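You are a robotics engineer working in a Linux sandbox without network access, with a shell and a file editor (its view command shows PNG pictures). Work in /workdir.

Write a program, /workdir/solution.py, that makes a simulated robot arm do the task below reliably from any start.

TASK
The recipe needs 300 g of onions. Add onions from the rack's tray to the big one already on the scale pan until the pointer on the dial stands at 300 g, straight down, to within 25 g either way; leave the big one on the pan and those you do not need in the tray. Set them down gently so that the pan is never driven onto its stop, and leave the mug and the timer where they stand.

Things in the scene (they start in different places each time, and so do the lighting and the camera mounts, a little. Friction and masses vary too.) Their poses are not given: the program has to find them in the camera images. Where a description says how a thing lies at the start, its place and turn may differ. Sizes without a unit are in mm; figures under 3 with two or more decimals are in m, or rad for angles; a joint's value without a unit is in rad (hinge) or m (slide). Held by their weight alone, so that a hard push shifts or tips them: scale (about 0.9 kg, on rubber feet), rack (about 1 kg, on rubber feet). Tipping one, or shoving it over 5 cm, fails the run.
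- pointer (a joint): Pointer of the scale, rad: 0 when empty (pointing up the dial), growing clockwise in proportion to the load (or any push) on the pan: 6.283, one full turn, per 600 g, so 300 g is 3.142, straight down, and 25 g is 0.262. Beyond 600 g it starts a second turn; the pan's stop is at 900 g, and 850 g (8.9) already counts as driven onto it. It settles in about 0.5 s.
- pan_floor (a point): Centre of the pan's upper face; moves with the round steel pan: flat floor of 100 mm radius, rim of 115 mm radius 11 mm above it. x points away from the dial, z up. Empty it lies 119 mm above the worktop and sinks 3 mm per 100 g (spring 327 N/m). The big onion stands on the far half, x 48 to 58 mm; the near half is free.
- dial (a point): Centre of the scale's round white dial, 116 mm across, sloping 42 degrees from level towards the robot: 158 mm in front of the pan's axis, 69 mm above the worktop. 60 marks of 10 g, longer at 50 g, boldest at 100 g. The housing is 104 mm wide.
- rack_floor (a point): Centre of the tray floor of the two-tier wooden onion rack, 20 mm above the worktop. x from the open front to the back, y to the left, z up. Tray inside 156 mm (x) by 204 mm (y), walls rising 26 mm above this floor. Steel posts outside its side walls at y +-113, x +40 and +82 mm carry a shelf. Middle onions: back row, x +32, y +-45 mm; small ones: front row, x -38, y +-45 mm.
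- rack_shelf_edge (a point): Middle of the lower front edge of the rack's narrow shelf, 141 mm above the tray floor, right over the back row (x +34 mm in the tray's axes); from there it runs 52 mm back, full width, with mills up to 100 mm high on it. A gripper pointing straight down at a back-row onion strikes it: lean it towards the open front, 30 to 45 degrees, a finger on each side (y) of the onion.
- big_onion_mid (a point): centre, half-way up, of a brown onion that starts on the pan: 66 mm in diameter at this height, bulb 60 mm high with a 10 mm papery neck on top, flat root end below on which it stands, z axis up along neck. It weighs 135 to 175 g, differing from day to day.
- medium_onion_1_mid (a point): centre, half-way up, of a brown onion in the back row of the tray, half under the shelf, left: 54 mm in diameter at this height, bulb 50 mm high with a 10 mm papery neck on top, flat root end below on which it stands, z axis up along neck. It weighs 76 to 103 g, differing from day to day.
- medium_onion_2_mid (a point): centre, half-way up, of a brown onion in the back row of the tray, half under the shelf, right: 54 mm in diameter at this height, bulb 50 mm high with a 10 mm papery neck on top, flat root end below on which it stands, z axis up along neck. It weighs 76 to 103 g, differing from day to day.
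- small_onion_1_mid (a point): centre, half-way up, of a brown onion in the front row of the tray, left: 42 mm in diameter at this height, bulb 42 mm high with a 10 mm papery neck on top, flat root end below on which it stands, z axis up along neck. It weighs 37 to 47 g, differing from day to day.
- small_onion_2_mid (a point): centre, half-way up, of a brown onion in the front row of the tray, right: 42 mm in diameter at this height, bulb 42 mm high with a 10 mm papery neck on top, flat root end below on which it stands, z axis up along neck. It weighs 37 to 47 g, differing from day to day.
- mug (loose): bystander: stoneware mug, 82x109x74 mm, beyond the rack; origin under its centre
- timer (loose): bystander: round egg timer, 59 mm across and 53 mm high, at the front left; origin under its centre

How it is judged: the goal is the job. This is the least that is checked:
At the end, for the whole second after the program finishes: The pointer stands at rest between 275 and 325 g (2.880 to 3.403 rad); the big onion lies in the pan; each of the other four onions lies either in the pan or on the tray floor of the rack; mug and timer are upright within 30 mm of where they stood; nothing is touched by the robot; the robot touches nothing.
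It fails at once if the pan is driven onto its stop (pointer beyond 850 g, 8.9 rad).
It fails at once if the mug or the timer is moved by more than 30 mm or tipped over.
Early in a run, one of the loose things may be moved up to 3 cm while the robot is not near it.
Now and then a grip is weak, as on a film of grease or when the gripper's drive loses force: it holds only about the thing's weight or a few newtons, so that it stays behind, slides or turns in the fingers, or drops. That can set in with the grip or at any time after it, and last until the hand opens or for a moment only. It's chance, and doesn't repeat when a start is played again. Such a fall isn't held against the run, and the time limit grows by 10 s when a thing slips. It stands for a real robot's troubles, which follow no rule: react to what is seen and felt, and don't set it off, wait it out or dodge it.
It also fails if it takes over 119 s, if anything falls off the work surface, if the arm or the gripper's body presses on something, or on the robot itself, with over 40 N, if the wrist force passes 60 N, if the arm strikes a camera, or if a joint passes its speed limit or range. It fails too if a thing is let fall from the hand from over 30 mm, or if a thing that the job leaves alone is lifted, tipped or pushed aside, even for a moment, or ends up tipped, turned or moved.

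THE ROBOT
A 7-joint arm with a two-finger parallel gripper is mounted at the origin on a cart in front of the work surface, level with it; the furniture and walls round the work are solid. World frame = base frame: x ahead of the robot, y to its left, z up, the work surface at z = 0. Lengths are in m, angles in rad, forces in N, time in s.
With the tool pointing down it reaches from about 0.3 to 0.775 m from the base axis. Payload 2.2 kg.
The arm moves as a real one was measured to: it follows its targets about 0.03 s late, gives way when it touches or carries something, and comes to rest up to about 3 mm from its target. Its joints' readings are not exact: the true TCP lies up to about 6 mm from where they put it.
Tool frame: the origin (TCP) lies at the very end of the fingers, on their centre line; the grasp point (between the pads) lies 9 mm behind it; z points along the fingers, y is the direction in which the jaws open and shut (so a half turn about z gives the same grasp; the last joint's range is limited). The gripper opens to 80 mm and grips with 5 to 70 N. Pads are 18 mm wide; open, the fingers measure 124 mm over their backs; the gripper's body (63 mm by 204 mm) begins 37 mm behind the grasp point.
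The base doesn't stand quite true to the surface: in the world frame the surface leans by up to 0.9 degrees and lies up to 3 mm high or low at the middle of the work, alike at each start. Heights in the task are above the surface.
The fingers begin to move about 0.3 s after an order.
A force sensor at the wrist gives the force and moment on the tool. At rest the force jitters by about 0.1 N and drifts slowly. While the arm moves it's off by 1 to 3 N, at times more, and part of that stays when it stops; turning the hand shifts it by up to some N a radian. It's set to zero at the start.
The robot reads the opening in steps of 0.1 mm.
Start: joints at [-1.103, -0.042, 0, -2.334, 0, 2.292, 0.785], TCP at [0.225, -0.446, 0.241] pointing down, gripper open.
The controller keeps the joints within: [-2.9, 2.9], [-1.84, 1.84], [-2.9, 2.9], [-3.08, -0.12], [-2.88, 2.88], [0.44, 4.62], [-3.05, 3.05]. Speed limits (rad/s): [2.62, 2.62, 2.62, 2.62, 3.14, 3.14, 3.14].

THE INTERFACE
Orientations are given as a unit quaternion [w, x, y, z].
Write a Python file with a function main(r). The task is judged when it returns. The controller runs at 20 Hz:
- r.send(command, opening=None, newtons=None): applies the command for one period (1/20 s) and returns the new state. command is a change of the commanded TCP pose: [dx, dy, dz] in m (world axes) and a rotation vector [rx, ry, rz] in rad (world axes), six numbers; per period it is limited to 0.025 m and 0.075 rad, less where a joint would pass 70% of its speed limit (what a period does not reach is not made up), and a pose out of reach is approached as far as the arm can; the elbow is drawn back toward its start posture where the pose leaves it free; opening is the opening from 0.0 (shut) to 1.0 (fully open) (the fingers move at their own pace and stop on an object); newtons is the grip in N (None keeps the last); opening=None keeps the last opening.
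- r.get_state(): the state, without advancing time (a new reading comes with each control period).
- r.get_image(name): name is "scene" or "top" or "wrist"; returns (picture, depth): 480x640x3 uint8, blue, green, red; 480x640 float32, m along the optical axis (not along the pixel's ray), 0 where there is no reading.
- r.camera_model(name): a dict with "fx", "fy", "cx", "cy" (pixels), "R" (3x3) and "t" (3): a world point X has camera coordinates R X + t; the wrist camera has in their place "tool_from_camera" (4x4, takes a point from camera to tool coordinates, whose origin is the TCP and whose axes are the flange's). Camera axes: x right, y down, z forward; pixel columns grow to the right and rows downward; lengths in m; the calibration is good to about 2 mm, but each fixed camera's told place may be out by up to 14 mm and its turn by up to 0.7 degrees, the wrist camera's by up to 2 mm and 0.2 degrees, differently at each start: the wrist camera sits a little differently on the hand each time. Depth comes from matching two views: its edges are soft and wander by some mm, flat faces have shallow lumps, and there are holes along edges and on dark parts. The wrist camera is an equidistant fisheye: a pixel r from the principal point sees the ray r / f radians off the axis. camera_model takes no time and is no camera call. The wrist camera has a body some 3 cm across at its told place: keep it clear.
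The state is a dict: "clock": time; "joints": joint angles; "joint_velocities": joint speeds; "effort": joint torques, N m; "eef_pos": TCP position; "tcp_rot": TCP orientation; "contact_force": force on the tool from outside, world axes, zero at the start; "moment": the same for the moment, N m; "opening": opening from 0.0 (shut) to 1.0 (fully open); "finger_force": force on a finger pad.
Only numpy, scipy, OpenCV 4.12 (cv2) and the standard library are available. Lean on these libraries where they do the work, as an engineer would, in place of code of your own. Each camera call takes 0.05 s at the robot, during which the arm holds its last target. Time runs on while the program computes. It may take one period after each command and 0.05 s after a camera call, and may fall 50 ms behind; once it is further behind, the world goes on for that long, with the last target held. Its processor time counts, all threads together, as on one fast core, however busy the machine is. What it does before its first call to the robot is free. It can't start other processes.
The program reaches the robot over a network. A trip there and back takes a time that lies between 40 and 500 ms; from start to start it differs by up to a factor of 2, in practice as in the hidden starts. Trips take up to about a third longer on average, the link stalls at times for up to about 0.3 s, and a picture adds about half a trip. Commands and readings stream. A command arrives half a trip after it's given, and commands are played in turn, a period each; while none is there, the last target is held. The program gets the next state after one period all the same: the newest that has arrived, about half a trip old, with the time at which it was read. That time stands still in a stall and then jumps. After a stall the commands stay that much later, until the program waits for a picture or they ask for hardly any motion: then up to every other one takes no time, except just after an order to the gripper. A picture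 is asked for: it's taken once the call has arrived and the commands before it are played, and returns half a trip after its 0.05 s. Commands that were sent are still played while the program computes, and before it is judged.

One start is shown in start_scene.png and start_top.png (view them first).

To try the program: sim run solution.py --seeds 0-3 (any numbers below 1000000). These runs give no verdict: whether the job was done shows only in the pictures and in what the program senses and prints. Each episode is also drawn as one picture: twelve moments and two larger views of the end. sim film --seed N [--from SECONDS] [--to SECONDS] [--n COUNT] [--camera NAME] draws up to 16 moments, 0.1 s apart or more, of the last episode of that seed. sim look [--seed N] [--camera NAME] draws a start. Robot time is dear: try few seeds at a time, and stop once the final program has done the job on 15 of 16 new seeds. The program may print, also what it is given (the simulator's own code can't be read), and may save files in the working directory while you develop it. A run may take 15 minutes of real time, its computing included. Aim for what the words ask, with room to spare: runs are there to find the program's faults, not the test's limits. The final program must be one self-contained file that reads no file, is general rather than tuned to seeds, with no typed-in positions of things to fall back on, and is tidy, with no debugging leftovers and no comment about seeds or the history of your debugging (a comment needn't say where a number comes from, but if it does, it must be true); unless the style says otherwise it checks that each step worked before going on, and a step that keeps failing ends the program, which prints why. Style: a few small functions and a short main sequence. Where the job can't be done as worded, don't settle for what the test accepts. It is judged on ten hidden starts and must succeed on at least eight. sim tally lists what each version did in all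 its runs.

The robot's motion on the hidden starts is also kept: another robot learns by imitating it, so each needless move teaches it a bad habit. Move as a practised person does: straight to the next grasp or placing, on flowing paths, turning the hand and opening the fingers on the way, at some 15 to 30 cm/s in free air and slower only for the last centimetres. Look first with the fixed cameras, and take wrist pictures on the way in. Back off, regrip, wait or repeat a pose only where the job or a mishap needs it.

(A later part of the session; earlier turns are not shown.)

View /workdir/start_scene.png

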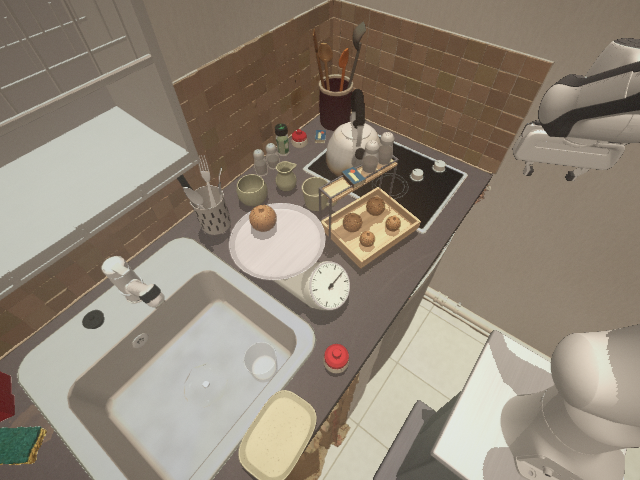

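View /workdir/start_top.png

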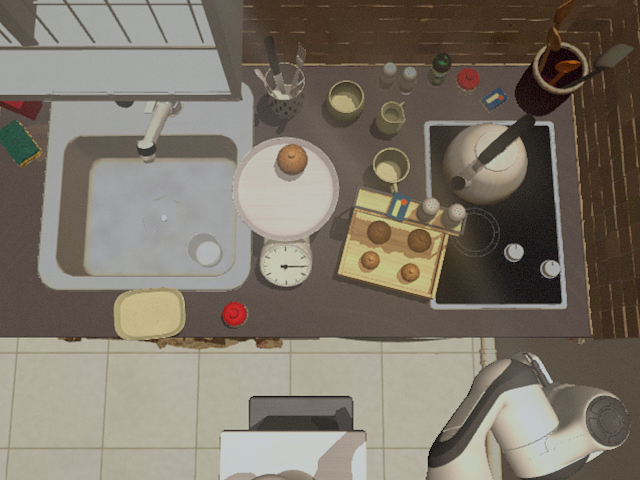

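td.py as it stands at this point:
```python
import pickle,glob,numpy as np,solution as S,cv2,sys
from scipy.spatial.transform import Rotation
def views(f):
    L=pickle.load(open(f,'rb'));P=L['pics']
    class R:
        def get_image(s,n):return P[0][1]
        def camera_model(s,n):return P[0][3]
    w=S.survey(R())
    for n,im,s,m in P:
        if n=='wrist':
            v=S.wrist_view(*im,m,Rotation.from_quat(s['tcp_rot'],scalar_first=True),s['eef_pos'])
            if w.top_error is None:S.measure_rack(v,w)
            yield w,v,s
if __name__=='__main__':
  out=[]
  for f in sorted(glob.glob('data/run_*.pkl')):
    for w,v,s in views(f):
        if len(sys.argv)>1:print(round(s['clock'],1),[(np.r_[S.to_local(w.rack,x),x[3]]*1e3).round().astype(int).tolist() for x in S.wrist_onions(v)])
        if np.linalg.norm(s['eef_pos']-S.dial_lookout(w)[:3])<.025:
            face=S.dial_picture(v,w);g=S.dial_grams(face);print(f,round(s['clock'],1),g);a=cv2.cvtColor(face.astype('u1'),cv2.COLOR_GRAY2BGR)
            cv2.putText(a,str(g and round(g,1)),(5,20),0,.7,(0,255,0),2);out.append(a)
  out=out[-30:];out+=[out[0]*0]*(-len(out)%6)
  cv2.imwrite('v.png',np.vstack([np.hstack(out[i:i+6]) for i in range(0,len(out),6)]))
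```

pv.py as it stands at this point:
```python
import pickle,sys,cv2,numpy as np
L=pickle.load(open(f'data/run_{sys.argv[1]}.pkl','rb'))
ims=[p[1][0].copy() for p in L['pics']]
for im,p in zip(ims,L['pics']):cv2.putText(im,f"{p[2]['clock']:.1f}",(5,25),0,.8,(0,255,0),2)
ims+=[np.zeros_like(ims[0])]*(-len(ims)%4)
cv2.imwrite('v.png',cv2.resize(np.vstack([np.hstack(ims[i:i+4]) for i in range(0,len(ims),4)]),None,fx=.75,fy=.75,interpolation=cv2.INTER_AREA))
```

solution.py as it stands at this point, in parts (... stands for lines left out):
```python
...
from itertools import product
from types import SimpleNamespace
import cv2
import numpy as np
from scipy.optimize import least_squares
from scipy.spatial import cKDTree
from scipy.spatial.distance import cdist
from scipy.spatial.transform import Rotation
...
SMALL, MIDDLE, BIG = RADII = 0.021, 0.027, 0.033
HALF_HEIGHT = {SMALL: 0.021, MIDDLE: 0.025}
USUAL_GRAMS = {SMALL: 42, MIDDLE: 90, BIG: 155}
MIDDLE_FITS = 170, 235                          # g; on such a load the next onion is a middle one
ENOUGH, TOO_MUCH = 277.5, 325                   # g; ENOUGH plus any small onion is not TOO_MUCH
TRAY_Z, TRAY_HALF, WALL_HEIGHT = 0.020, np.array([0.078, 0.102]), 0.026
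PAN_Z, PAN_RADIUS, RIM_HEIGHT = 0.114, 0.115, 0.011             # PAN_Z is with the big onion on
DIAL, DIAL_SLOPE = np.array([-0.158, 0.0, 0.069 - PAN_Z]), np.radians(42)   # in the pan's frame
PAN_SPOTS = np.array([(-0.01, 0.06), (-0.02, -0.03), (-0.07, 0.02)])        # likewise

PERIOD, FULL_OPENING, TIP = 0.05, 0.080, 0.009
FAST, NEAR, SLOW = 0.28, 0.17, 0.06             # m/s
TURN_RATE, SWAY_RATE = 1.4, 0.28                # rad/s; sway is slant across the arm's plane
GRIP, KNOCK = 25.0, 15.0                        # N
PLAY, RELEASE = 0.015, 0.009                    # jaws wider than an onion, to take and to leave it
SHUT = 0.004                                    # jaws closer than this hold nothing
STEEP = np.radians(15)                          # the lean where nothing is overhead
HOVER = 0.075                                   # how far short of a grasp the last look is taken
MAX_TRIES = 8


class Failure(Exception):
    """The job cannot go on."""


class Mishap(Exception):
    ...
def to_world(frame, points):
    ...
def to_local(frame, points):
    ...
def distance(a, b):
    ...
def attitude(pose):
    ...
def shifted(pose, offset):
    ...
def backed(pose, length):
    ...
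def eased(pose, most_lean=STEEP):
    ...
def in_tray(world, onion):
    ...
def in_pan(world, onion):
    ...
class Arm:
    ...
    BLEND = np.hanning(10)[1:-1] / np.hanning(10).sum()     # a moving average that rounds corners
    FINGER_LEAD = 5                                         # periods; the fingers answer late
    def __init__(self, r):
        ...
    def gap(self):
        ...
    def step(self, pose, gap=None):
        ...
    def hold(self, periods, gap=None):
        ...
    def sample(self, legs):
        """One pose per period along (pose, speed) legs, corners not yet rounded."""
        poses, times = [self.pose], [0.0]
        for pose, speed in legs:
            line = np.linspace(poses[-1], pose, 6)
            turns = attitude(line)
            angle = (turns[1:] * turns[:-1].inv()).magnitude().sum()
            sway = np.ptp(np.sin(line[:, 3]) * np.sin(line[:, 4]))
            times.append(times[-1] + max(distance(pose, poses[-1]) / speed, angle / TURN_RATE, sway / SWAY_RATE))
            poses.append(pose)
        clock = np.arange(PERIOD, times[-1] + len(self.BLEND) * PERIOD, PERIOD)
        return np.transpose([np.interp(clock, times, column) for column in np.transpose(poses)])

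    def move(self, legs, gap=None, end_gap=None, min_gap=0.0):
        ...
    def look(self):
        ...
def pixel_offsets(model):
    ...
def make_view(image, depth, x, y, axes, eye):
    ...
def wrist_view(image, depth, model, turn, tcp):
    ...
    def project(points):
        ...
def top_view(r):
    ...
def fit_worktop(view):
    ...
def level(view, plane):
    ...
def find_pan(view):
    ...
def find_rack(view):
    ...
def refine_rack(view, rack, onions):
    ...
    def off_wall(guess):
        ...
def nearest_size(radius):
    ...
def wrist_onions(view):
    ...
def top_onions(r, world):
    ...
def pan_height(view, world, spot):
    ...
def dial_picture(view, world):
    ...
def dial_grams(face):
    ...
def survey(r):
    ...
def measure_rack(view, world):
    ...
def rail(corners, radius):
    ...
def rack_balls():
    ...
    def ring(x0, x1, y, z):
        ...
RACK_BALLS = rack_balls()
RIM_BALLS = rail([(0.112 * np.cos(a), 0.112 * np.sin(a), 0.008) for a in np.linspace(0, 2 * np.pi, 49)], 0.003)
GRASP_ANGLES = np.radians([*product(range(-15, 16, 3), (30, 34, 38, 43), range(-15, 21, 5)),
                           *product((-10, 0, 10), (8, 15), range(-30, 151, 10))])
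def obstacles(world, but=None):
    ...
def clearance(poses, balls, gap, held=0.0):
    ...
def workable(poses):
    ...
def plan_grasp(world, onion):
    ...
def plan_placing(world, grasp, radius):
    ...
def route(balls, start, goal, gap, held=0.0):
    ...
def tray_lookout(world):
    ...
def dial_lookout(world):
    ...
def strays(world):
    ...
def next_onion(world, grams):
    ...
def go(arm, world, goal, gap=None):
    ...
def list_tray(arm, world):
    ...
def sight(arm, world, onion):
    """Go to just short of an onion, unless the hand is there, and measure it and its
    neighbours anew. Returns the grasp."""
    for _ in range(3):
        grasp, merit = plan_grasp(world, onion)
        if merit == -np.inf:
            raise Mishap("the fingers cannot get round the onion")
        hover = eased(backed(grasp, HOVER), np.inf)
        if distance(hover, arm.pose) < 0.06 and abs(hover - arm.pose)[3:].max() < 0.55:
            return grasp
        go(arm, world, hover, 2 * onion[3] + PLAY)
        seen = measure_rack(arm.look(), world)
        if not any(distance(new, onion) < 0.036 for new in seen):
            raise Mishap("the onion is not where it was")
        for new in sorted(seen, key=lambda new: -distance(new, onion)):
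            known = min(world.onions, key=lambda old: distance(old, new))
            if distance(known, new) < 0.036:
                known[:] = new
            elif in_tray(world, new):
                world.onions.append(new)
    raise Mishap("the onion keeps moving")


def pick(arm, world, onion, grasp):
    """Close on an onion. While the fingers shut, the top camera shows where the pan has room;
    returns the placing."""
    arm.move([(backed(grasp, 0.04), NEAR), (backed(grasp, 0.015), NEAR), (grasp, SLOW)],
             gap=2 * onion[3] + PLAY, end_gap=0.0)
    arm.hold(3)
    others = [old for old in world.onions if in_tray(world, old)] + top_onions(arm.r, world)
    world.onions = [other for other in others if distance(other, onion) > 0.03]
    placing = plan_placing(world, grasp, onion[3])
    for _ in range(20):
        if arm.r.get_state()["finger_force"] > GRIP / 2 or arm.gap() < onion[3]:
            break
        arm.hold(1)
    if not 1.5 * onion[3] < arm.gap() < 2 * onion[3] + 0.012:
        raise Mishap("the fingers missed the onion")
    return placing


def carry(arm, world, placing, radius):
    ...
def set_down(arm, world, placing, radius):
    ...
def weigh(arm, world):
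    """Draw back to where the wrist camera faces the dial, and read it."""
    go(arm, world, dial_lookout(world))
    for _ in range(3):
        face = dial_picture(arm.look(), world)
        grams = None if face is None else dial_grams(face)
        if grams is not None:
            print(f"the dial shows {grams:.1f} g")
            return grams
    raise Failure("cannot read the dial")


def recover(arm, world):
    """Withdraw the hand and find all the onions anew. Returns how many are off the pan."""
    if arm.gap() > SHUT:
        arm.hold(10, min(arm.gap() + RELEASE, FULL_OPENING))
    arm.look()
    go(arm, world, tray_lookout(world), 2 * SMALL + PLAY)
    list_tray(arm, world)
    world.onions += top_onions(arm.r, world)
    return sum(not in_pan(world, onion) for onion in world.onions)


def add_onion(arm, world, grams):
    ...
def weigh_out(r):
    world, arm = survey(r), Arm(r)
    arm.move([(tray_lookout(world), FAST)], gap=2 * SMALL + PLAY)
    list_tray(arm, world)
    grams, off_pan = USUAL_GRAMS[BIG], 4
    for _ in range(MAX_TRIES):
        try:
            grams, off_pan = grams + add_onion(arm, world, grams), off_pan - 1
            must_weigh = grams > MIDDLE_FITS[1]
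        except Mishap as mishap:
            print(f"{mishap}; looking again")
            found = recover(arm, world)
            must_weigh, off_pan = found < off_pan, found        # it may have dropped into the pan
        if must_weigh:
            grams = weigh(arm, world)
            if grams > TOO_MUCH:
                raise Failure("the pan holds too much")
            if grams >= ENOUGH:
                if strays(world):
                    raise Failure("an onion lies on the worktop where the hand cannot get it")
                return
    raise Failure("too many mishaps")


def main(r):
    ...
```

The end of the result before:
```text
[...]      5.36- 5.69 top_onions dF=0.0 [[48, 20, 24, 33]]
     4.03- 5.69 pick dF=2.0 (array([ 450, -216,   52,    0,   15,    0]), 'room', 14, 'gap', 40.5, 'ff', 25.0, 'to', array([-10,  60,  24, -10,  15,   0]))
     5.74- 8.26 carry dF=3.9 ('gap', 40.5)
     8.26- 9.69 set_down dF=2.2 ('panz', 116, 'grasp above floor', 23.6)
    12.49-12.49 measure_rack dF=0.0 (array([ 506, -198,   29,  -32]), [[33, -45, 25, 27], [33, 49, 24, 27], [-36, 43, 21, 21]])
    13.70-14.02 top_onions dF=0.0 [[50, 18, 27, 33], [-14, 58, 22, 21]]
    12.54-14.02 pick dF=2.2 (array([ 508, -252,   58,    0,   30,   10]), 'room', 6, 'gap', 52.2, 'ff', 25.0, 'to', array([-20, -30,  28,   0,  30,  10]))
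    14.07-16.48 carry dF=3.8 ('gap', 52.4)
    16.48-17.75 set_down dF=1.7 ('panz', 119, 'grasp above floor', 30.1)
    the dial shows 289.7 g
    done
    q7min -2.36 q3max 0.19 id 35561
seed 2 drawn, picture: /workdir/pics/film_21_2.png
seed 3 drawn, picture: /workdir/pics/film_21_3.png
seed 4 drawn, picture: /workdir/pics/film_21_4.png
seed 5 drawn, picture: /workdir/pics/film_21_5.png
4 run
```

```bash
cd /workdir; cat > td2.py <<'E'
from td import *
from scipy import ndimage as ni
for f in sorted(glob.glob('data/run_*.pkl')):
    for w,v,s in views(f):
        if np.linalg.norm(s['eef_pos']-S.dial_lookout(w)[:3])<.03:
            face=S.dial_picture(v,w);g=S.dial_grams(face)
            if g is None:print(f,None);continue
            ink=np.clip(2-2.5*face/(cv2.morphologyEx(face,cv2.MORPH_CLOSE,np.ones((11,11)))+1),0,1)
            b=cv2.GaussianBlur(face,(0,0),5)[110:191,110:191];hy,hx=np.array(np.unravel_index(b.argmin(),b.shape))+110
            l,n=ni.label(ink>.5);src=[];dst=[]
            for i in range(1,n+1):
                y,x=np.nonzero(l==i);r=np.hypot(x-hx,y-hy)
                if len(x)>35 and 84<r.mean()<100 and 14<np.ptp(r)<27:
                    k=round(np.arctan2(x.mean()-hx,hy-y.mean())/(np.pi/6));R=(92 if k%2==0 else 94.5)
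                    src.append((x.mean(),y.mean()));dst.append((R*np.sin(k*np.pi/6),R*np.cos(k*np.pi/6)))
            src,dst=np.float32(src),np.float32(dst);H,_=cv2.findHomography(src,dst);res=np.abs(cv2.perspectiveTransform(src[None],H)[0]-dst).max()
            y,x=np.nonzero(ink>0);P=cv2.perspectiveTransform(np.float32(np.c_[x,y])[None],H)[0];a=g/600*2*np.pi
            u=P@[np.sin(a),np.cos(a)];t=P@[np.cos(a),-np.sin(a)];k=(u>14)&(u<78)&(abs(t)<10)
            c=np.polyfit(u[k],t[k],1,w=np.sqrt(ink[y,x][k]))
            print(f,round(g,1),'ref',round(g+c[0]*95.5,1),'offset',round(c[1],1),len(src),round(res,1))
E
python3 td2.py
cat > tr.py <<'E'
import pickle,sys,cv2,numpy as np
L=pickle.load(open(f'data/run_{sys.argv[1]}.pkl','rb'));S=[s for a,s in L['states']]
t=np.array([s['clock'] for s in S]);k=np.r_[True,np.diff(t)>0];S=[s for s,j in zip(S,k) if j];t=t[k]
P=np.array([s['eef_pos'] for s in S]);F=np.array([s['contact_force'] for s in S]);V=np.array([s['joint_velocities'] for s in S])
img=np.full((1300,1900,3),255,'u1');X=(t/t[-1]*1850+30)
def pl(y,y0,sc,c):cv2.polylines(img,[np.c_[X,y0-y*sc].astype(int)],False,c,1,cv2.LINE_AA);cv2.line(img,(0,y0),(1900,y0),(200,200,200))
for i in range(int(t[-1])+1):x=int(i/t[-1]*1850+30);cv2.line(img,(x,0),(x,850),(230,230,230));cv2.putText(img,str(i),(x,15),0,.5,(0,0,0))
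pl(np.r_[0,np.linalg.norm(np.diff(P,axis=0),axis=1)/np.diff(t)],220,600,(0,0,0))
for i,c in enumerate([(0,0,255),(0,160,0),(255,0,0)]):pl(F[:,i],350,18,c)
pl(np.array([s['opening'] for s in S]),600,130,(0,0,0));pl(np.array([s['finger_force'] for s in S]),600,4,(0,0,255))
for i,c in zip((0,2,4,5,6),[(0,0,255),(0,160,0),(255,0,0),(255,0,255),(0,0,0)]):pl(V[:,i],740,55,c)
cv2.polylines(img,[np.c_[200-P[:,1]*1000,1500-P[:,0]*900].astype(int)],False,(0,0,0),1,cv2.LINE_AA)
cv2.polylines(img,[np.c_[1000-P[:,1]*1500,1320-P[:,2]*1500].astype(int)],False,(0,0,0),1,cv2.LINE_AA)
cv2.imwrite('v.png',img)
E
python3 tr.py 55254
```

View /workdir/v.png

```text
data/run_17006.pkl 289.0 ref 287.9 offset 0.8 12 0.4
data/run_35377.pkl 301.3 ref 300.5 offset -0.7 11 0.6
data/run_35561.pkl 289.1 ref 289.6 offset 0.6 12 0.7
data/run_38352.pkl 299.6 ref 298.3 offset 0.6 11 0.7
data/run_40188.pkl 269.0 ref 268.7 offset 0.6 12 0.6
data/run_40188.pkl 304.7 ref 306.1 offset -0.2 11 0.5
data/run_40188.pkl 305.4 ref 306.2 offset -0.3 11 0.6
data/run_40188.pkl 305.5 ref 306.2 offset -0.3 11 0.4
data/run_55254.pkl 288.2 ref 287.9 offset 0.3 12 0.6
```

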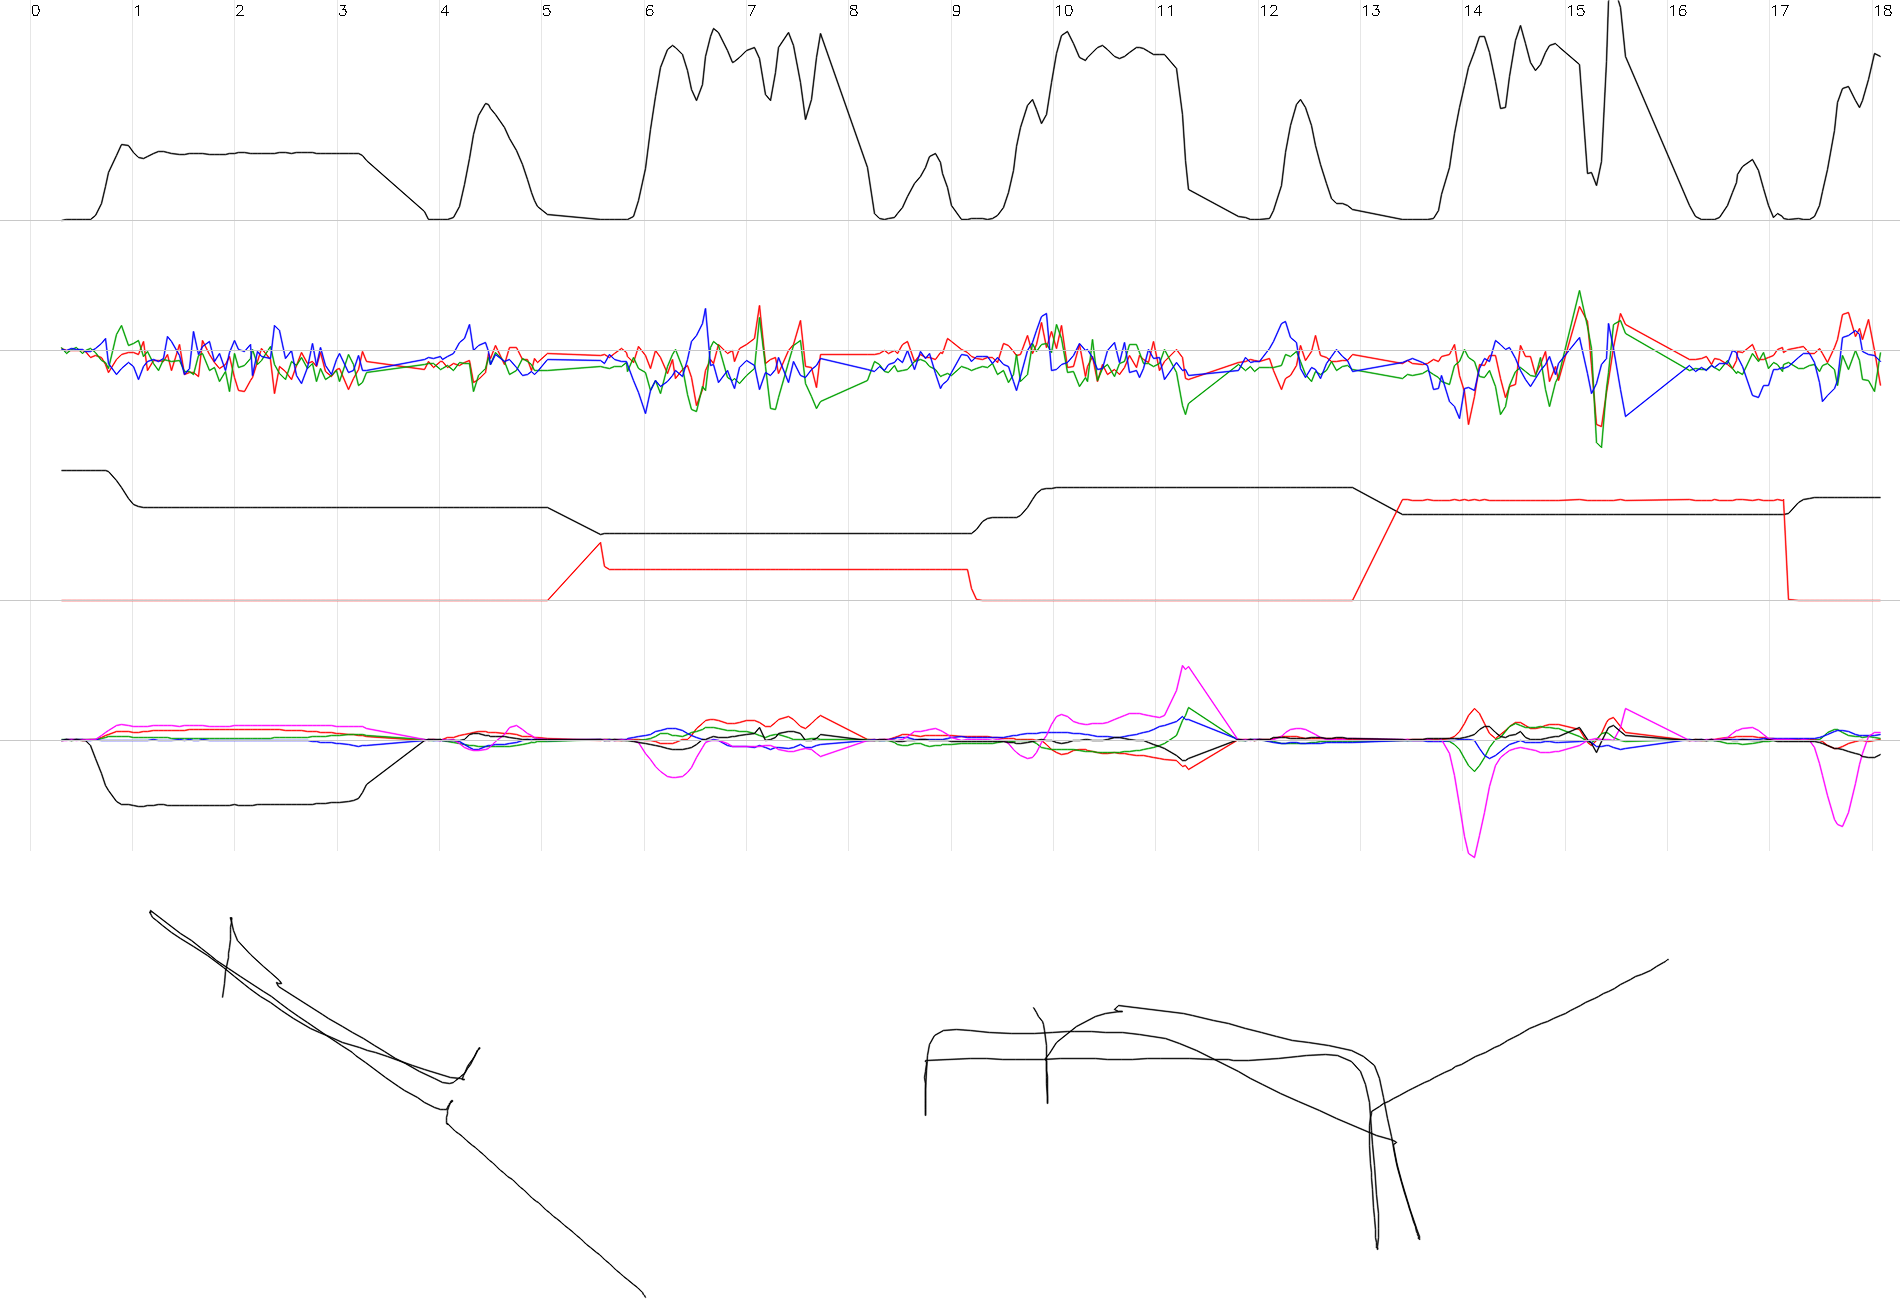

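```bash
cd /workdir; python3 - <<'E'
s=open('solution.py').read()
s=s.replace("TURN_RATE, SWAY_RATE = 1.4, 0.28                # rad/s; sway is slant across the arm's plane","TURN_RATES = np.array([1.45, 0.95, 0.28])       # rad/s: in all, of lean, of sway across the arm's plane")
a=s.index("            angle = (turns[1:]");b=s.index("            poses.append(pose)")
s=s[:a]+'''            angles = [(turns[1:] * turns[:-1].inv()).magnitude().sum(), np.ptp(line[:, 4]),
                      np.ptp(np.sin(line[:, 3]) * np.sin(line[:, 4]))]
            times.append(times[-1] + max(distance(pose, poses[-1]) / speed, *(angles / TURN_RATES)))
'''+s[b:]
open('solution.py','w').write(s)
E
cat > inj.py <<'E'

INJ=dict(n=0,left=0,done=False,on=False)
_carry=carry
def carry(arm,world,placing,radius):
    INJ['on']=(radius==WHICH and not INJ['done']);INJ['arm'],INJ['w'],INJ['n']=arm,world,0
    try:return _carry(arm,world,placing,radius)
    finally:INJ['on']=False
_send=Spy.send
def send(s,c,op,n):
    if INJ['on'] and not INJ['done']:
        INJ['n']+=1;x,y,z=to_local(INJ['w'].rack,INJ['arm'].pose)
        if COND(x,y,z,INJ['n']):INJ['done']=True;INJ['left']=6;print('   inject',round(x,3),round(y,3),round(z,3))
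    if INJ['left']:
        INJ['left']-=1;op=(2*WHICH+.012)/.08 if INJ['left'] else 0.
    return _send(s,c,op,n)
Spy.send=send
E
mk(){ cat solution.py tail.py inj.py > $1.py; echo "WHICH=$2;COND=lambda x,y,z,n:$3" >> $1.py; }
mk ia MIDDLE "n>=1"; mk ib SMALL "y>-.035"; sim run ia.py --seeds 6; sim run ib.py --seeds 7
```

```text
seed 6: ran (27.71 s, 0.21 s of it while the program computed)
  peaks (forces smoothed over 0.04 s; joint_speed as a share of its limit): {'wrist_N': 3.83, 'joint_speed': 0.6}
  printed:
     0.00- 0.28 survey dF=0.0 (array([670,  -2, 114,   1]), array([ 481, -222,   20,  -20]))
     3.88- 3.88 measure_rack dF=0.0 (array([ 478, -210,   29,  -20]), [[30, 43, 24, 27], [31, -46, 25, 27], [-32, 46, 20, 21], [-39, -46, 22, 21]])
     5.18- 5.65 top_onions dF=0.0 [[48, 9, 24, 33]]
     3.94- 5.65 pick dF=2.5 (array([ 424, -239,   55,    0,   15,    0]), 'room', 11, 'gap', 40.3, 'ff', 25.0, 'to', array([-10,  60,  24,   0,  15,   0]))
     5.65- 8.00 carry dF=3.2 ('gap', 40.3)
     8.00- 9.49 set_down dF=1.7 ('panz', 119, 'grasp above floor', 24.3)
    12.57-12.57 measure_rack dF=0.0 (array([ 478, -208,   31,  -21]), [[29, 42, 24, 27], [-32, 45, 20, 21], [31, -46, 25, 27]])
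    13.69-14.18 top_onions dF=0.0 [[46, 11, 26, 33], [-17, 72, 22, 21]]
    12.57-14.18 pick dF=2.4 (array([ 489, -262,   59,    6,   30,    5]), 'room', 7, 'gap', 52.4, 'ff', 25.0, 'to', array([-20, -20,  28,   0,  30,   5]))
       inject 0.029 -0.046 0.029
    the onion slipped; looking again
    18.23-18.23 measure_rack dF=0.0 (array([ 479, -209,   30,  -20]), [[19, -44, 25, 27], [30, 43, 24, 27], [-32, 46, 20, 21]])
    18.23-18.71 top_onions dF=0.0 [[45, 11, 28, 33], [-18, 71, 24, 21]]
    20.15-20.78 top_onions dF=0.0 [[46, 11, 28, 33], [-17, 72, 23, 21]]
    18.77-20.78 pick dF=1.8 (array([ 479, -256,   58,    0,   30,    0]), 'room', 9, 'gap', 52.4, 'ff', 25.0, 'to', array([-20, -20,  28,   0,  30,   0]))
    20.78-23.28 carry dF=3.7 ('gap', 52.4)
    23.28-24.68 set_down dF=2.5 ('panz', 121, 'grasp above floor', 27.7)
    the dial shows 293.8 g
    done
    q7min -2.59 q3max 0.24 id 83052
seed 6 drawn, picture: /workdir/pics/film_22_6.png
1 run
seed 7: ran (39.08 s, 0.39 s of it while the program computed)
  peaks (forces smoothed over 0.04 s; joint_speed as a share of its limit): {'wrist_N': 4.92, 'joint_speed': 0.53}
  printed:
     0.00- 0.29 survey dF=0.0 (array([698,  42, 114,  -4]), array([ 549, -208,   20,   -8]))
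     3.78- 3.78 measure_rack dF=0.0 (array([ 544, -208,   28,   -9]), [[31, 44, 24, 27], [-42, -46, 22, 21], [40, -43, 26, 27], [-40, 42, 20, 21]])
     5.05- 5.44 top_onions dF=0.0 [[52, 1, 23, 33]]
     3.83- 5.48 pick dF=2.3 (array([ 494, -246,   54,   10,    8,    0]), 'room', 11, 'gap', 40.3, 'ff', 25.0, 'to', array([-10,  60,  24,   0,   8,   0]))
       inject -0.056 -0.033 0.143
    the onion slipped; looking again
    10.38-10.38 measure_rack dF=0.0 (array([ 545, -207,   28,   -9]), [[40, -43, 25, 27], [-40, 42, 20, 21], [31, 44, 23, 27], [70, 143, -2, 21]])
    10.38-10.72 top_onions dF=0.0 [[56, 1, 24, 33], [-51, -119, -109, 27]]
    12.03-12.03 measure_rack dF=0.0 (array([ 544, -207,   28,   -9]), [[31, 44, 24, 27], [-40, 42, 20, 21], [70, 143, -2, 21], [39, -44, 26, 27]])
    13.13-13.57 top_onions dF=0.0 [[54, 1, 23, 33], [-53, -121, -101, 21]]
    12.03-13.57 pick dF=2.2 (array([ 511, -159,   53,    0,   15,    0]), 'room', 15, 'gap', 40.3, 'ff', 25.0, 'to', array([-10,  60,  24,   0,  15,   0]))
    13.57-15.68 carry dF=2.7 ('gap', 40.3)
    15.68-17.09 set_down dF=2.2 ('panz', 117, 'grasp above floor', 23.5)
    19.63-19.63 measure_rack dF=0.0 (array([ 545, -207,   29,   -9]), [[31, 44, 24, 27], [40, -43, 26, 27], [70, 143, -1, 21]])
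    20.77-21.18 top_onions dF=0.0 [[53, -1, 29, 33], [-18, 63, 22, 21], [-53, -120, -97, 21]]
    19.63-21.18 pick dF=3.3 (array([ 581, -168,   57,    6,   30,   -5]), 'room', 8, 'gap', 52.2, 'ff', 25.0, 'to', array([-20, -30,  28,   0,  30,  -5]))
    21.18-23.49 carry dF=5.8 ('gap', 52.2)
    23.49-24.90 set_down dF=2.4 ('panz', 119, 'grasp above floor', 28.8)
    the dial shows 264.9 g
    no onion of the size needed can be reached; looking again
    28.99-28.99 measure_rack dF=0.0 (array([ 545, -206,   28,   -9]), [[40, -43, 25, 27], [69, 144, -2, 21]])
    28.99-29.37 top_onions dF=0.0 [[55, 2, 22, 33], [-28, -27, 17, 27], [-19, 63, 16, 21], [-53, -118, -98, 21]]
    no onion of the size needed can be reached; looking again
    31.02-31.02 measure_rack dF=0.0 (array([ 544, -208,   28,   -9]), [[40, -43, 26, 27], [69, 142, -3, 21]])
    31.02-31.42 top_onions dF=0.0 [[54, 2, 21, 33], [-26, -27, 19, 27], [-53, -121, -96, 21], [-21, 60, 16, 21]]
    no onion of the size needed can be reached; looking again
    33.11-33.11 measure_rack dF=0.0 (array([ 544, -208,   28,   -9]), [[40, -43, 26, 27], [70, 143, -2, 21]])
    33.11-33.52 top_onions dF=0.0 [[55, -1, 22, 33], [-29, -28, 20, 27], [-20, 62, 17, 21], [-51, -120, -97, 21]]
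    no onion of the size needed can be reached; looking again
    35.26-35.26 measure_rack dF=0.0 (array([ 544, -208,   28,   -9]), [[40, -43, 26, 27], [69, 144, -3, 21]])
    35.26-35.59 top_onions dF=0.0 [[55, -1, 25, 33], [-27, -27, 19, 27], [-20, 62, 19, 21], [-54, -121, -96, 21]]
    no onion of the size needed can be reached; looking again
    37.26-37.26 measure_rack dF=0.0 (array([ 544, -208,   28,   -9]), [[40, -43, 26, 27], [70, 143, -2, 21]])
    37.26-37.62 top_onions dF=0.0 [[55, -1, 24, 33], [-26, -27, 18, 27], [-53, -118, -100, 21], [-19, 61, 16, 21]]
    stopped: too many mishaps
    q7min -2.61 q3max 0.26 id 74705
seed 7 drawn, picture: /workdir/pics/film_23_7.png
1 run
```

View /workdir/pics/film_23_7.png

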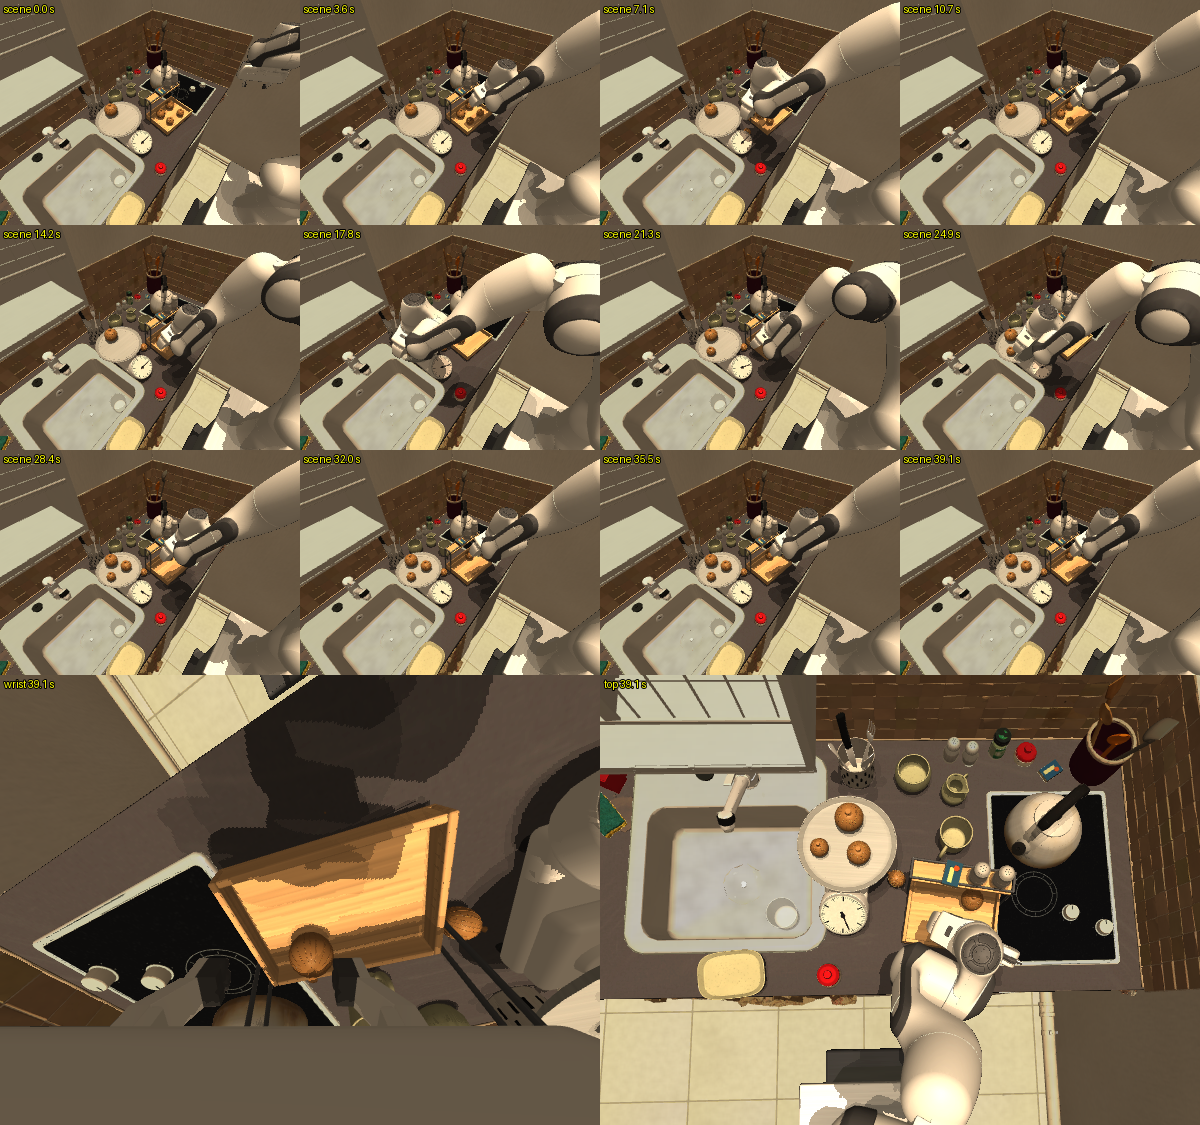

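```bash
cd /workdir; python3 - <<'E'
s=open('solution.py').read()
s=s.replace("GRIP, KNOCK = 25.0, 15.0                        # N","GRIP, WEAK_GRIP, KNOCK = 25.0, 3.0, 15.0        # N")
s=s.replace('''    for _ in range(20):
        if arm.r.get_state()["finger_force"] > GRIP / 2 or arm.gap() < onion[3]:
            break
        arm.hold(1)
    if not 1.5 * onion[3] < arm.gap() < 2 * onion[3] + 0.012:
        raise Mishap("the fingers missed the onion")
    return placing
''','''    for _ in range(16):
        gripping = arm.r.get_state()["finger_force"] > WEAK_GRIP
        if gripping and 1.5 * onion[3] < arm.gap() < 2 * onion[3] + 0.012:
            return placing
        if arm.gap() < onion[3]:
            break
        arm.hold(1)
    raise Mishap("the fingers have no firm hold of the onion")
''')
s=s.replace('''    if arm.gap() > SHUT:
        arm.hold(10, min(arm.gap() + RELEASE, FULL_OPENING))
    arm.look()
''','''    if arm.r.get_state()["finger_force"] > 0 and arm.gap() > SHUT:
        arm.hold(10, min(arm.gap() + RELEASE, FULL_OPENING))
''')
s=s.replace('''    for _ in range(3):
        grasp, merit = plan_grasp(world, onion)''','''    for looks in range(3):
        grasp, merit = plan_grasp(world, onion)''')
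s=s.replace('''        if distance(hover, arm.pose) < 0.06 and abs(hover - arm.pose)[3:].max() < 0.55:
            return grasp''','''        there = distance(hover, arm.pose) < 0.06 and abs(hover - arm.pose)[3:].max() < 0.55
        if there and (looks or in_tray(world, onion)):
            return grasp''')
a=s.index("    grams, off_pan = USUAL_GRAMS[BIG], 4");b=s.index("def main")
s=s[:a]+'''    grams, off_pan, mishaps = USUAL_GRAMS[BIG], 4, 0
    while grams < ENOUGH:
        try:
            grams += add_onion(arm, world, grams)
            unsure, off_pan, mishaps = False, off_pan - 1, 0
        except Mishap as mishap:
            mishaps += 1
            if mishaps == MAX_TRIES:
                raise Failure(mishap)
            print(f"{mishap}; looking again")
            found = recover(arm, world)
            unsure, off_pan = found < off_pan, found            # one may have dropped into the pan
        if unsure or (grams > MIDDLE_FITS[1] and not mishaps):
            grams = weigh(arm, world)
    if grams > TOO_MUCH:
        raise Failure("the pan holds too much")
    if strays(world):
        raise Failure("an onion lies on the worktop where the hand cannot get it")


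'''+s[b:]
s=s.replace("MAX_TRIES = 8","MAX_TRIES = 4                                   # at any one onion")
open('solution.py','w').write(s)
E
mk(){ cat solution.py tail.py inj.py > $1.py; echo "WHICH=$2;COND=lambda x,y,z,n:$3" >> $1.py; }
mk ic MIDDLE "z>.045"; mk id SMALL "np.linalg.norm(INJ['arm'].pose[:2]-INJ['w'].pan[:2])<.15"
cat solution.py tail.py > ie.py; cat >> ie.py <<'E'

_carry=carry;ONCE=[1]
def carry(arm,world,placing,radius):
    if ONCE:
        ONCE.pop();p=np.r_[to_world(world.rack,[-.04,-.19,.02]),0,.26,0]
        arm.move([(shifted(arm.pose,[0,0,.09]),.2),(shifted(p,[0,0,.09]),.2),(p,.1)]);arm.hold(12,.06);arm.move([(shifted(p,[0,0,.1]),.2)])
        raise Mishap('injected stray')
    return _carry(arm,world,placing,radius)
E
sim run ic.py --seeds 8; sim run id.py --seeds 9; sim run ie.py --seeds 10
```

```text
seed 8: ran (28.98 s, 0.52 s of it while the program computed)
  peaks (forces smoothed over 0.04 s; joint_speed as a share of its limit): {'wrist_N': 3.64, 'joint_speed': 0.51}
  printed:
     0.00- 0.28 survey dF=0.0 (array([634,  20, 114,   2]), array([ 581, -218,   20,  -22]))
     3.83- 3.83 measure_rack dF=0.0 (array([ 581, -212,   29,  -23]), [[31, -44, 25, 27], [30, 43, 24, 27], [-42, -48, 22, 21], [-31, 42, 21, 21]])
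     5.15- 5.49 top_onions dF=0.0 [[48, 0, 28, 33]]
     3.89- 5.54 pick dF=2.3 (array([ 523, -240,   54,    0,   15,    0]), 'room', 12, 'gap', 40.3, 'ff', 25.0, 'to', array([-10,  50,  24,   0,  15,   0]))
     5.54- 7.67 carry dF=3.3 ('gap', 40.3)
     7.67- 9.05 set_down dF=1.5 ('panz', 118, 'grasp above floor', 24.2)
    11.89-11.89 measure_rack dF=0.0 (array([ 583, -211,   33,  -23]), [[31, -45, 25, 27], [-32, 41, 21, 21], [29, 42, 24, 27]])
    13.03-13.44 top_onions dF=0.0 [[46, -1, 29, 33], [-16, 51, 25, 21]]
    11.91-13.50 pick dF=2.0 (array([ 593, -263,   62,    0,   34,    0]), 'room', 8, 'gap', 52.2, 'ff', 25.0, 'to', array([-20, -30,  28,   0,  34,   0]))
       inject 0.017 -0.044 0.046
    the onion slipped; looking again
    17.03-17.03 measure_rack dF=0.0 (array([ 583, -209,   29,  -22]), [[30, 43, 24, 27], [-32, 42, 20, 21]])
    17.03-17.42 top_onions dF=0.0 [[46, -1, 28, 33], [-15, 51, 24, 21]]
    the dial shows 199.7 g
    no onion of the size needed can be reached; looking again
    20.83-20.83 measure_rack dF=0.0 (array([ 582, -210,   29,  -22]), [[-47, -40, 26, 27], [-31, 42, 21, 21], [30, 43, 24, 27]])
    20.83-21.15 top_onions dF=0.0 [[47, -1, 29, 33], [-16, 51, 24, 21]]
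    22.48-22.87 top_onions dF=0.0 [[46, -1, 29, 33], [-15, 51, 23, 21]]
    21.22-22.87 pick dF=1.8 (array([ 522, -228,   59,    0,   15,    0]), 'room', 14, 'gap', 52.2, 'ff', 25.0, 'to', array([-20, -30,  28,   0,  15,   0]))
    22.92-24.68 carry dF=3.9 ('gap', 52.2)
    24.68-25.98 set_down dF=1.7 ('panz', 118, 'grasp above floor', 27.9)
    the dial shows 298.9 g
    done
    q7min -2.43 q3max 0.26 id 13239
seed 8 drawn, picture: /workdir/pics/film_24_8.png
1 run
seed 9: ran (32.87 s, 0.43 s of it while the program computed)
  peaks (forces smoothed over 0.04 s; joint_speed as a share of its limit): {'wrist_N': 3.3, 'joint_speed': 0.49}
  printed:
     0.00- 0.30 survey dF=0.0 (array([718,  30, 114,   5]), array([ 525, -225,   20,   -7]))
     3.68- 3.68 measure_rack dF=0.0 (array([ 510, -229,   30,   -7]), [[32, -44, 25, 27], [-31, -42, 22, 21], [-39, 47, 21, 21], [28, 47, 23, 27]])
     4.96- 5.38 top_onions dF=0.0 [[45, -4, 27, 33]]
     3.73- 5.44 pick dF=2.5 (array([ 473, -267,   55,   10,   15,   10]), 'room', 10, 'gap', 40.3, 'ff', 25.0, 'to', array([-10,  60,  24,   0,  15,  10]))
       inject 0.043 0.2 0.182
     5.44- 7.91 carry dF=3.6 ('gap', 52.2)
    the onion slipped; looking again
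    11.19-11.19 measure_rack dF=0.0 (array([ 512, -227,   30,   -7]), [[28, 47, 23, 27], [31, -44, 24, 27], [-39, 47, 21, 21]])
    11.19-11.56 top_onions dF=0.0 [[46, -7, 28, 33], [-29, 18, 19, 21]]
    the dial shows 181.0 g
    15.82-15.82 measure_rack dF=0.0 (array([ 512, -226,   30,   -7]), [[27, 46, 23, 27], [31, -45, 25, 27], [-39, 45, 21, 21]])
    17.23-17.70 top_onions dF=0.0 [[45, -6, 32, 33], [-30, 18, 19, 21]]
    15.88-17.70 pick dF=1.7 (array([ 536, -274,   59,   15,   30,    0]), 'room', 4, 'gap', 52.4, 'ff', 25.0, 'to', array([-20, -60,  28,   0,  30,   0]))
    17.70-20.49 carry dF=5.6 ('gap', 52.4)
    20.49-21.89 set_down dF=2.0 ('panz', 121, 'grasp above floor', 29.1)
    the dial shows 260.2 g
    25.00-25.00 measure_rack dF=0.0 (array([ 513, -225,   31,   -7]), [[28, 47, 23, 27], [-39, 47, 20, 21]])
    26.07-26.62 top_onions dF=0.0 [[46, -6, 24, 33], [-21, -59, 23, 27], [-30, 18, 13, 21]]
    25.00-26.69 pick dF=3.0 (array([ 479, -174,   55,    0,    8,    0]), 'room', 12, 'gap', 40.5, 'ff', 25.0, 'to', array([-70, -10,  24,  10,   8,   0]))
    26.69-28.63 carry dF=3.5 ('gap', 40.5)
    28.63-30.03 set_down dF=2.3 ('panz', 116, 'grasp above floor', 25.8)
    the dial shows 300.4 g
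    done
    q7min -2.69 q3max 0.35 id 80605
seed 9 drawn, picture: /workdir/pics/film_25_9.png
1 run
seed 10: stopped at 17.42 s: the program stopped with an error, or used up its computing time (17.42 s, 0.16 s of it while the program computed)
  peaks (forces smoothed over 0.04 s; joint_speed as a share of its limit): {'wrist_N': 3.49, 'joint_speed': 0.5}
  printed:
    Traceback (most recent call last):
      File "/workdir/ie.py", line 735, in main
        try:_main(Spy(r))
            ~~~~~^^^^^^^^
      File "/workdir/ie.py", line 699, in main
        weigh_out(r)
        ~~~~~~~~~^^^
      File "/workdir/ie.py", line 680, in weigh_out
        grams += add_onion(arm, world, grams)
                 ~~~~~~~~~^^^^^^^^^^^^^^^^^^^
      File "/workdir/ie.py", line 667, in add_onion
        placing = pick(arm, world, onion, sight(arm, world, onion))
      File "/workdir/ie.py", line 717, in g
        n=len(LOG['states']);t0=RR.get_state()['clock'];o=f(*a);F=np.array([x[1]['contact_force'] for x in LOG['states'][n:]] or [np.zeros(3)])
                                                          ~^^^^
      File "/workdir/ie.py", line 595, in pick
        placing = plan_placing(world, grasp, onion[3])
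      File "/workdir/ie.py", line 488, in plan_placing
        local = workable(np.array([(x, y, HALF_HEIGHT[radius] + 0.003, heading, *grasp[4:])
                                          ~~~~~~~~~~~^^^^^^^^
    KeyError: np.float32(0.021)
     0.00- 0.26 survey dF=0.0 (array([712,  32, 114,  -6]), array([ 535, -233,   20,   -9]))
     3.72- 3.72 measure_rack dF=0.0 (array([ 536, -235,   28,   -9]), [[30, -44, 25, 27], [35, 46, 24, 27], [-40, 47, 20, 21], [-36, -47, 22, 21]])
     5.07- 5.78 top_onions dF=0.0 [[51, 22, 26, 33]]
     3.77- 5.78 pick dF=3.0 (array([ 493, -276,   55,    0,    8,    0]), 'room', 11, 'gap', 40.3, 'ff', 25.0, 'to', array([-10,  50,  24,   0,   8,   0]))
    injected stray; looking again
    11.43-11.43 measure_rack dF=0.0 (array([ 536, -237,   29,   -9]), [[35, 47, 23, 27], [30, -43, 25, 27], [-36, -192, 11, 21], [-39, 47, 20, 21]])
    11.43-11.88 top_onions dF=0.0 [[51, 22, 25, 33], [-197, -463, -96, 27]]
    13.97-13.97 measure_rack dF=0.0 (array([ 535, -236,   29,   -9]), [[-38, -192, 10, 21], [27, -43, 24, 27]])
    15.68-15.68 measure_rack dF=0.0 (array([ 536, -236,   29,   -8]), [[30, -42, 25, 27], [-37, -191, 11, 21]])
    16.88-17.32 top_onions dF=0.0 [[50, 22, 27, 33]]
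    q7min -2.45 q3max 0.22 id 793
seed 10 drawn, picture: /workdir/pics/film_26_10.png
1 run
```

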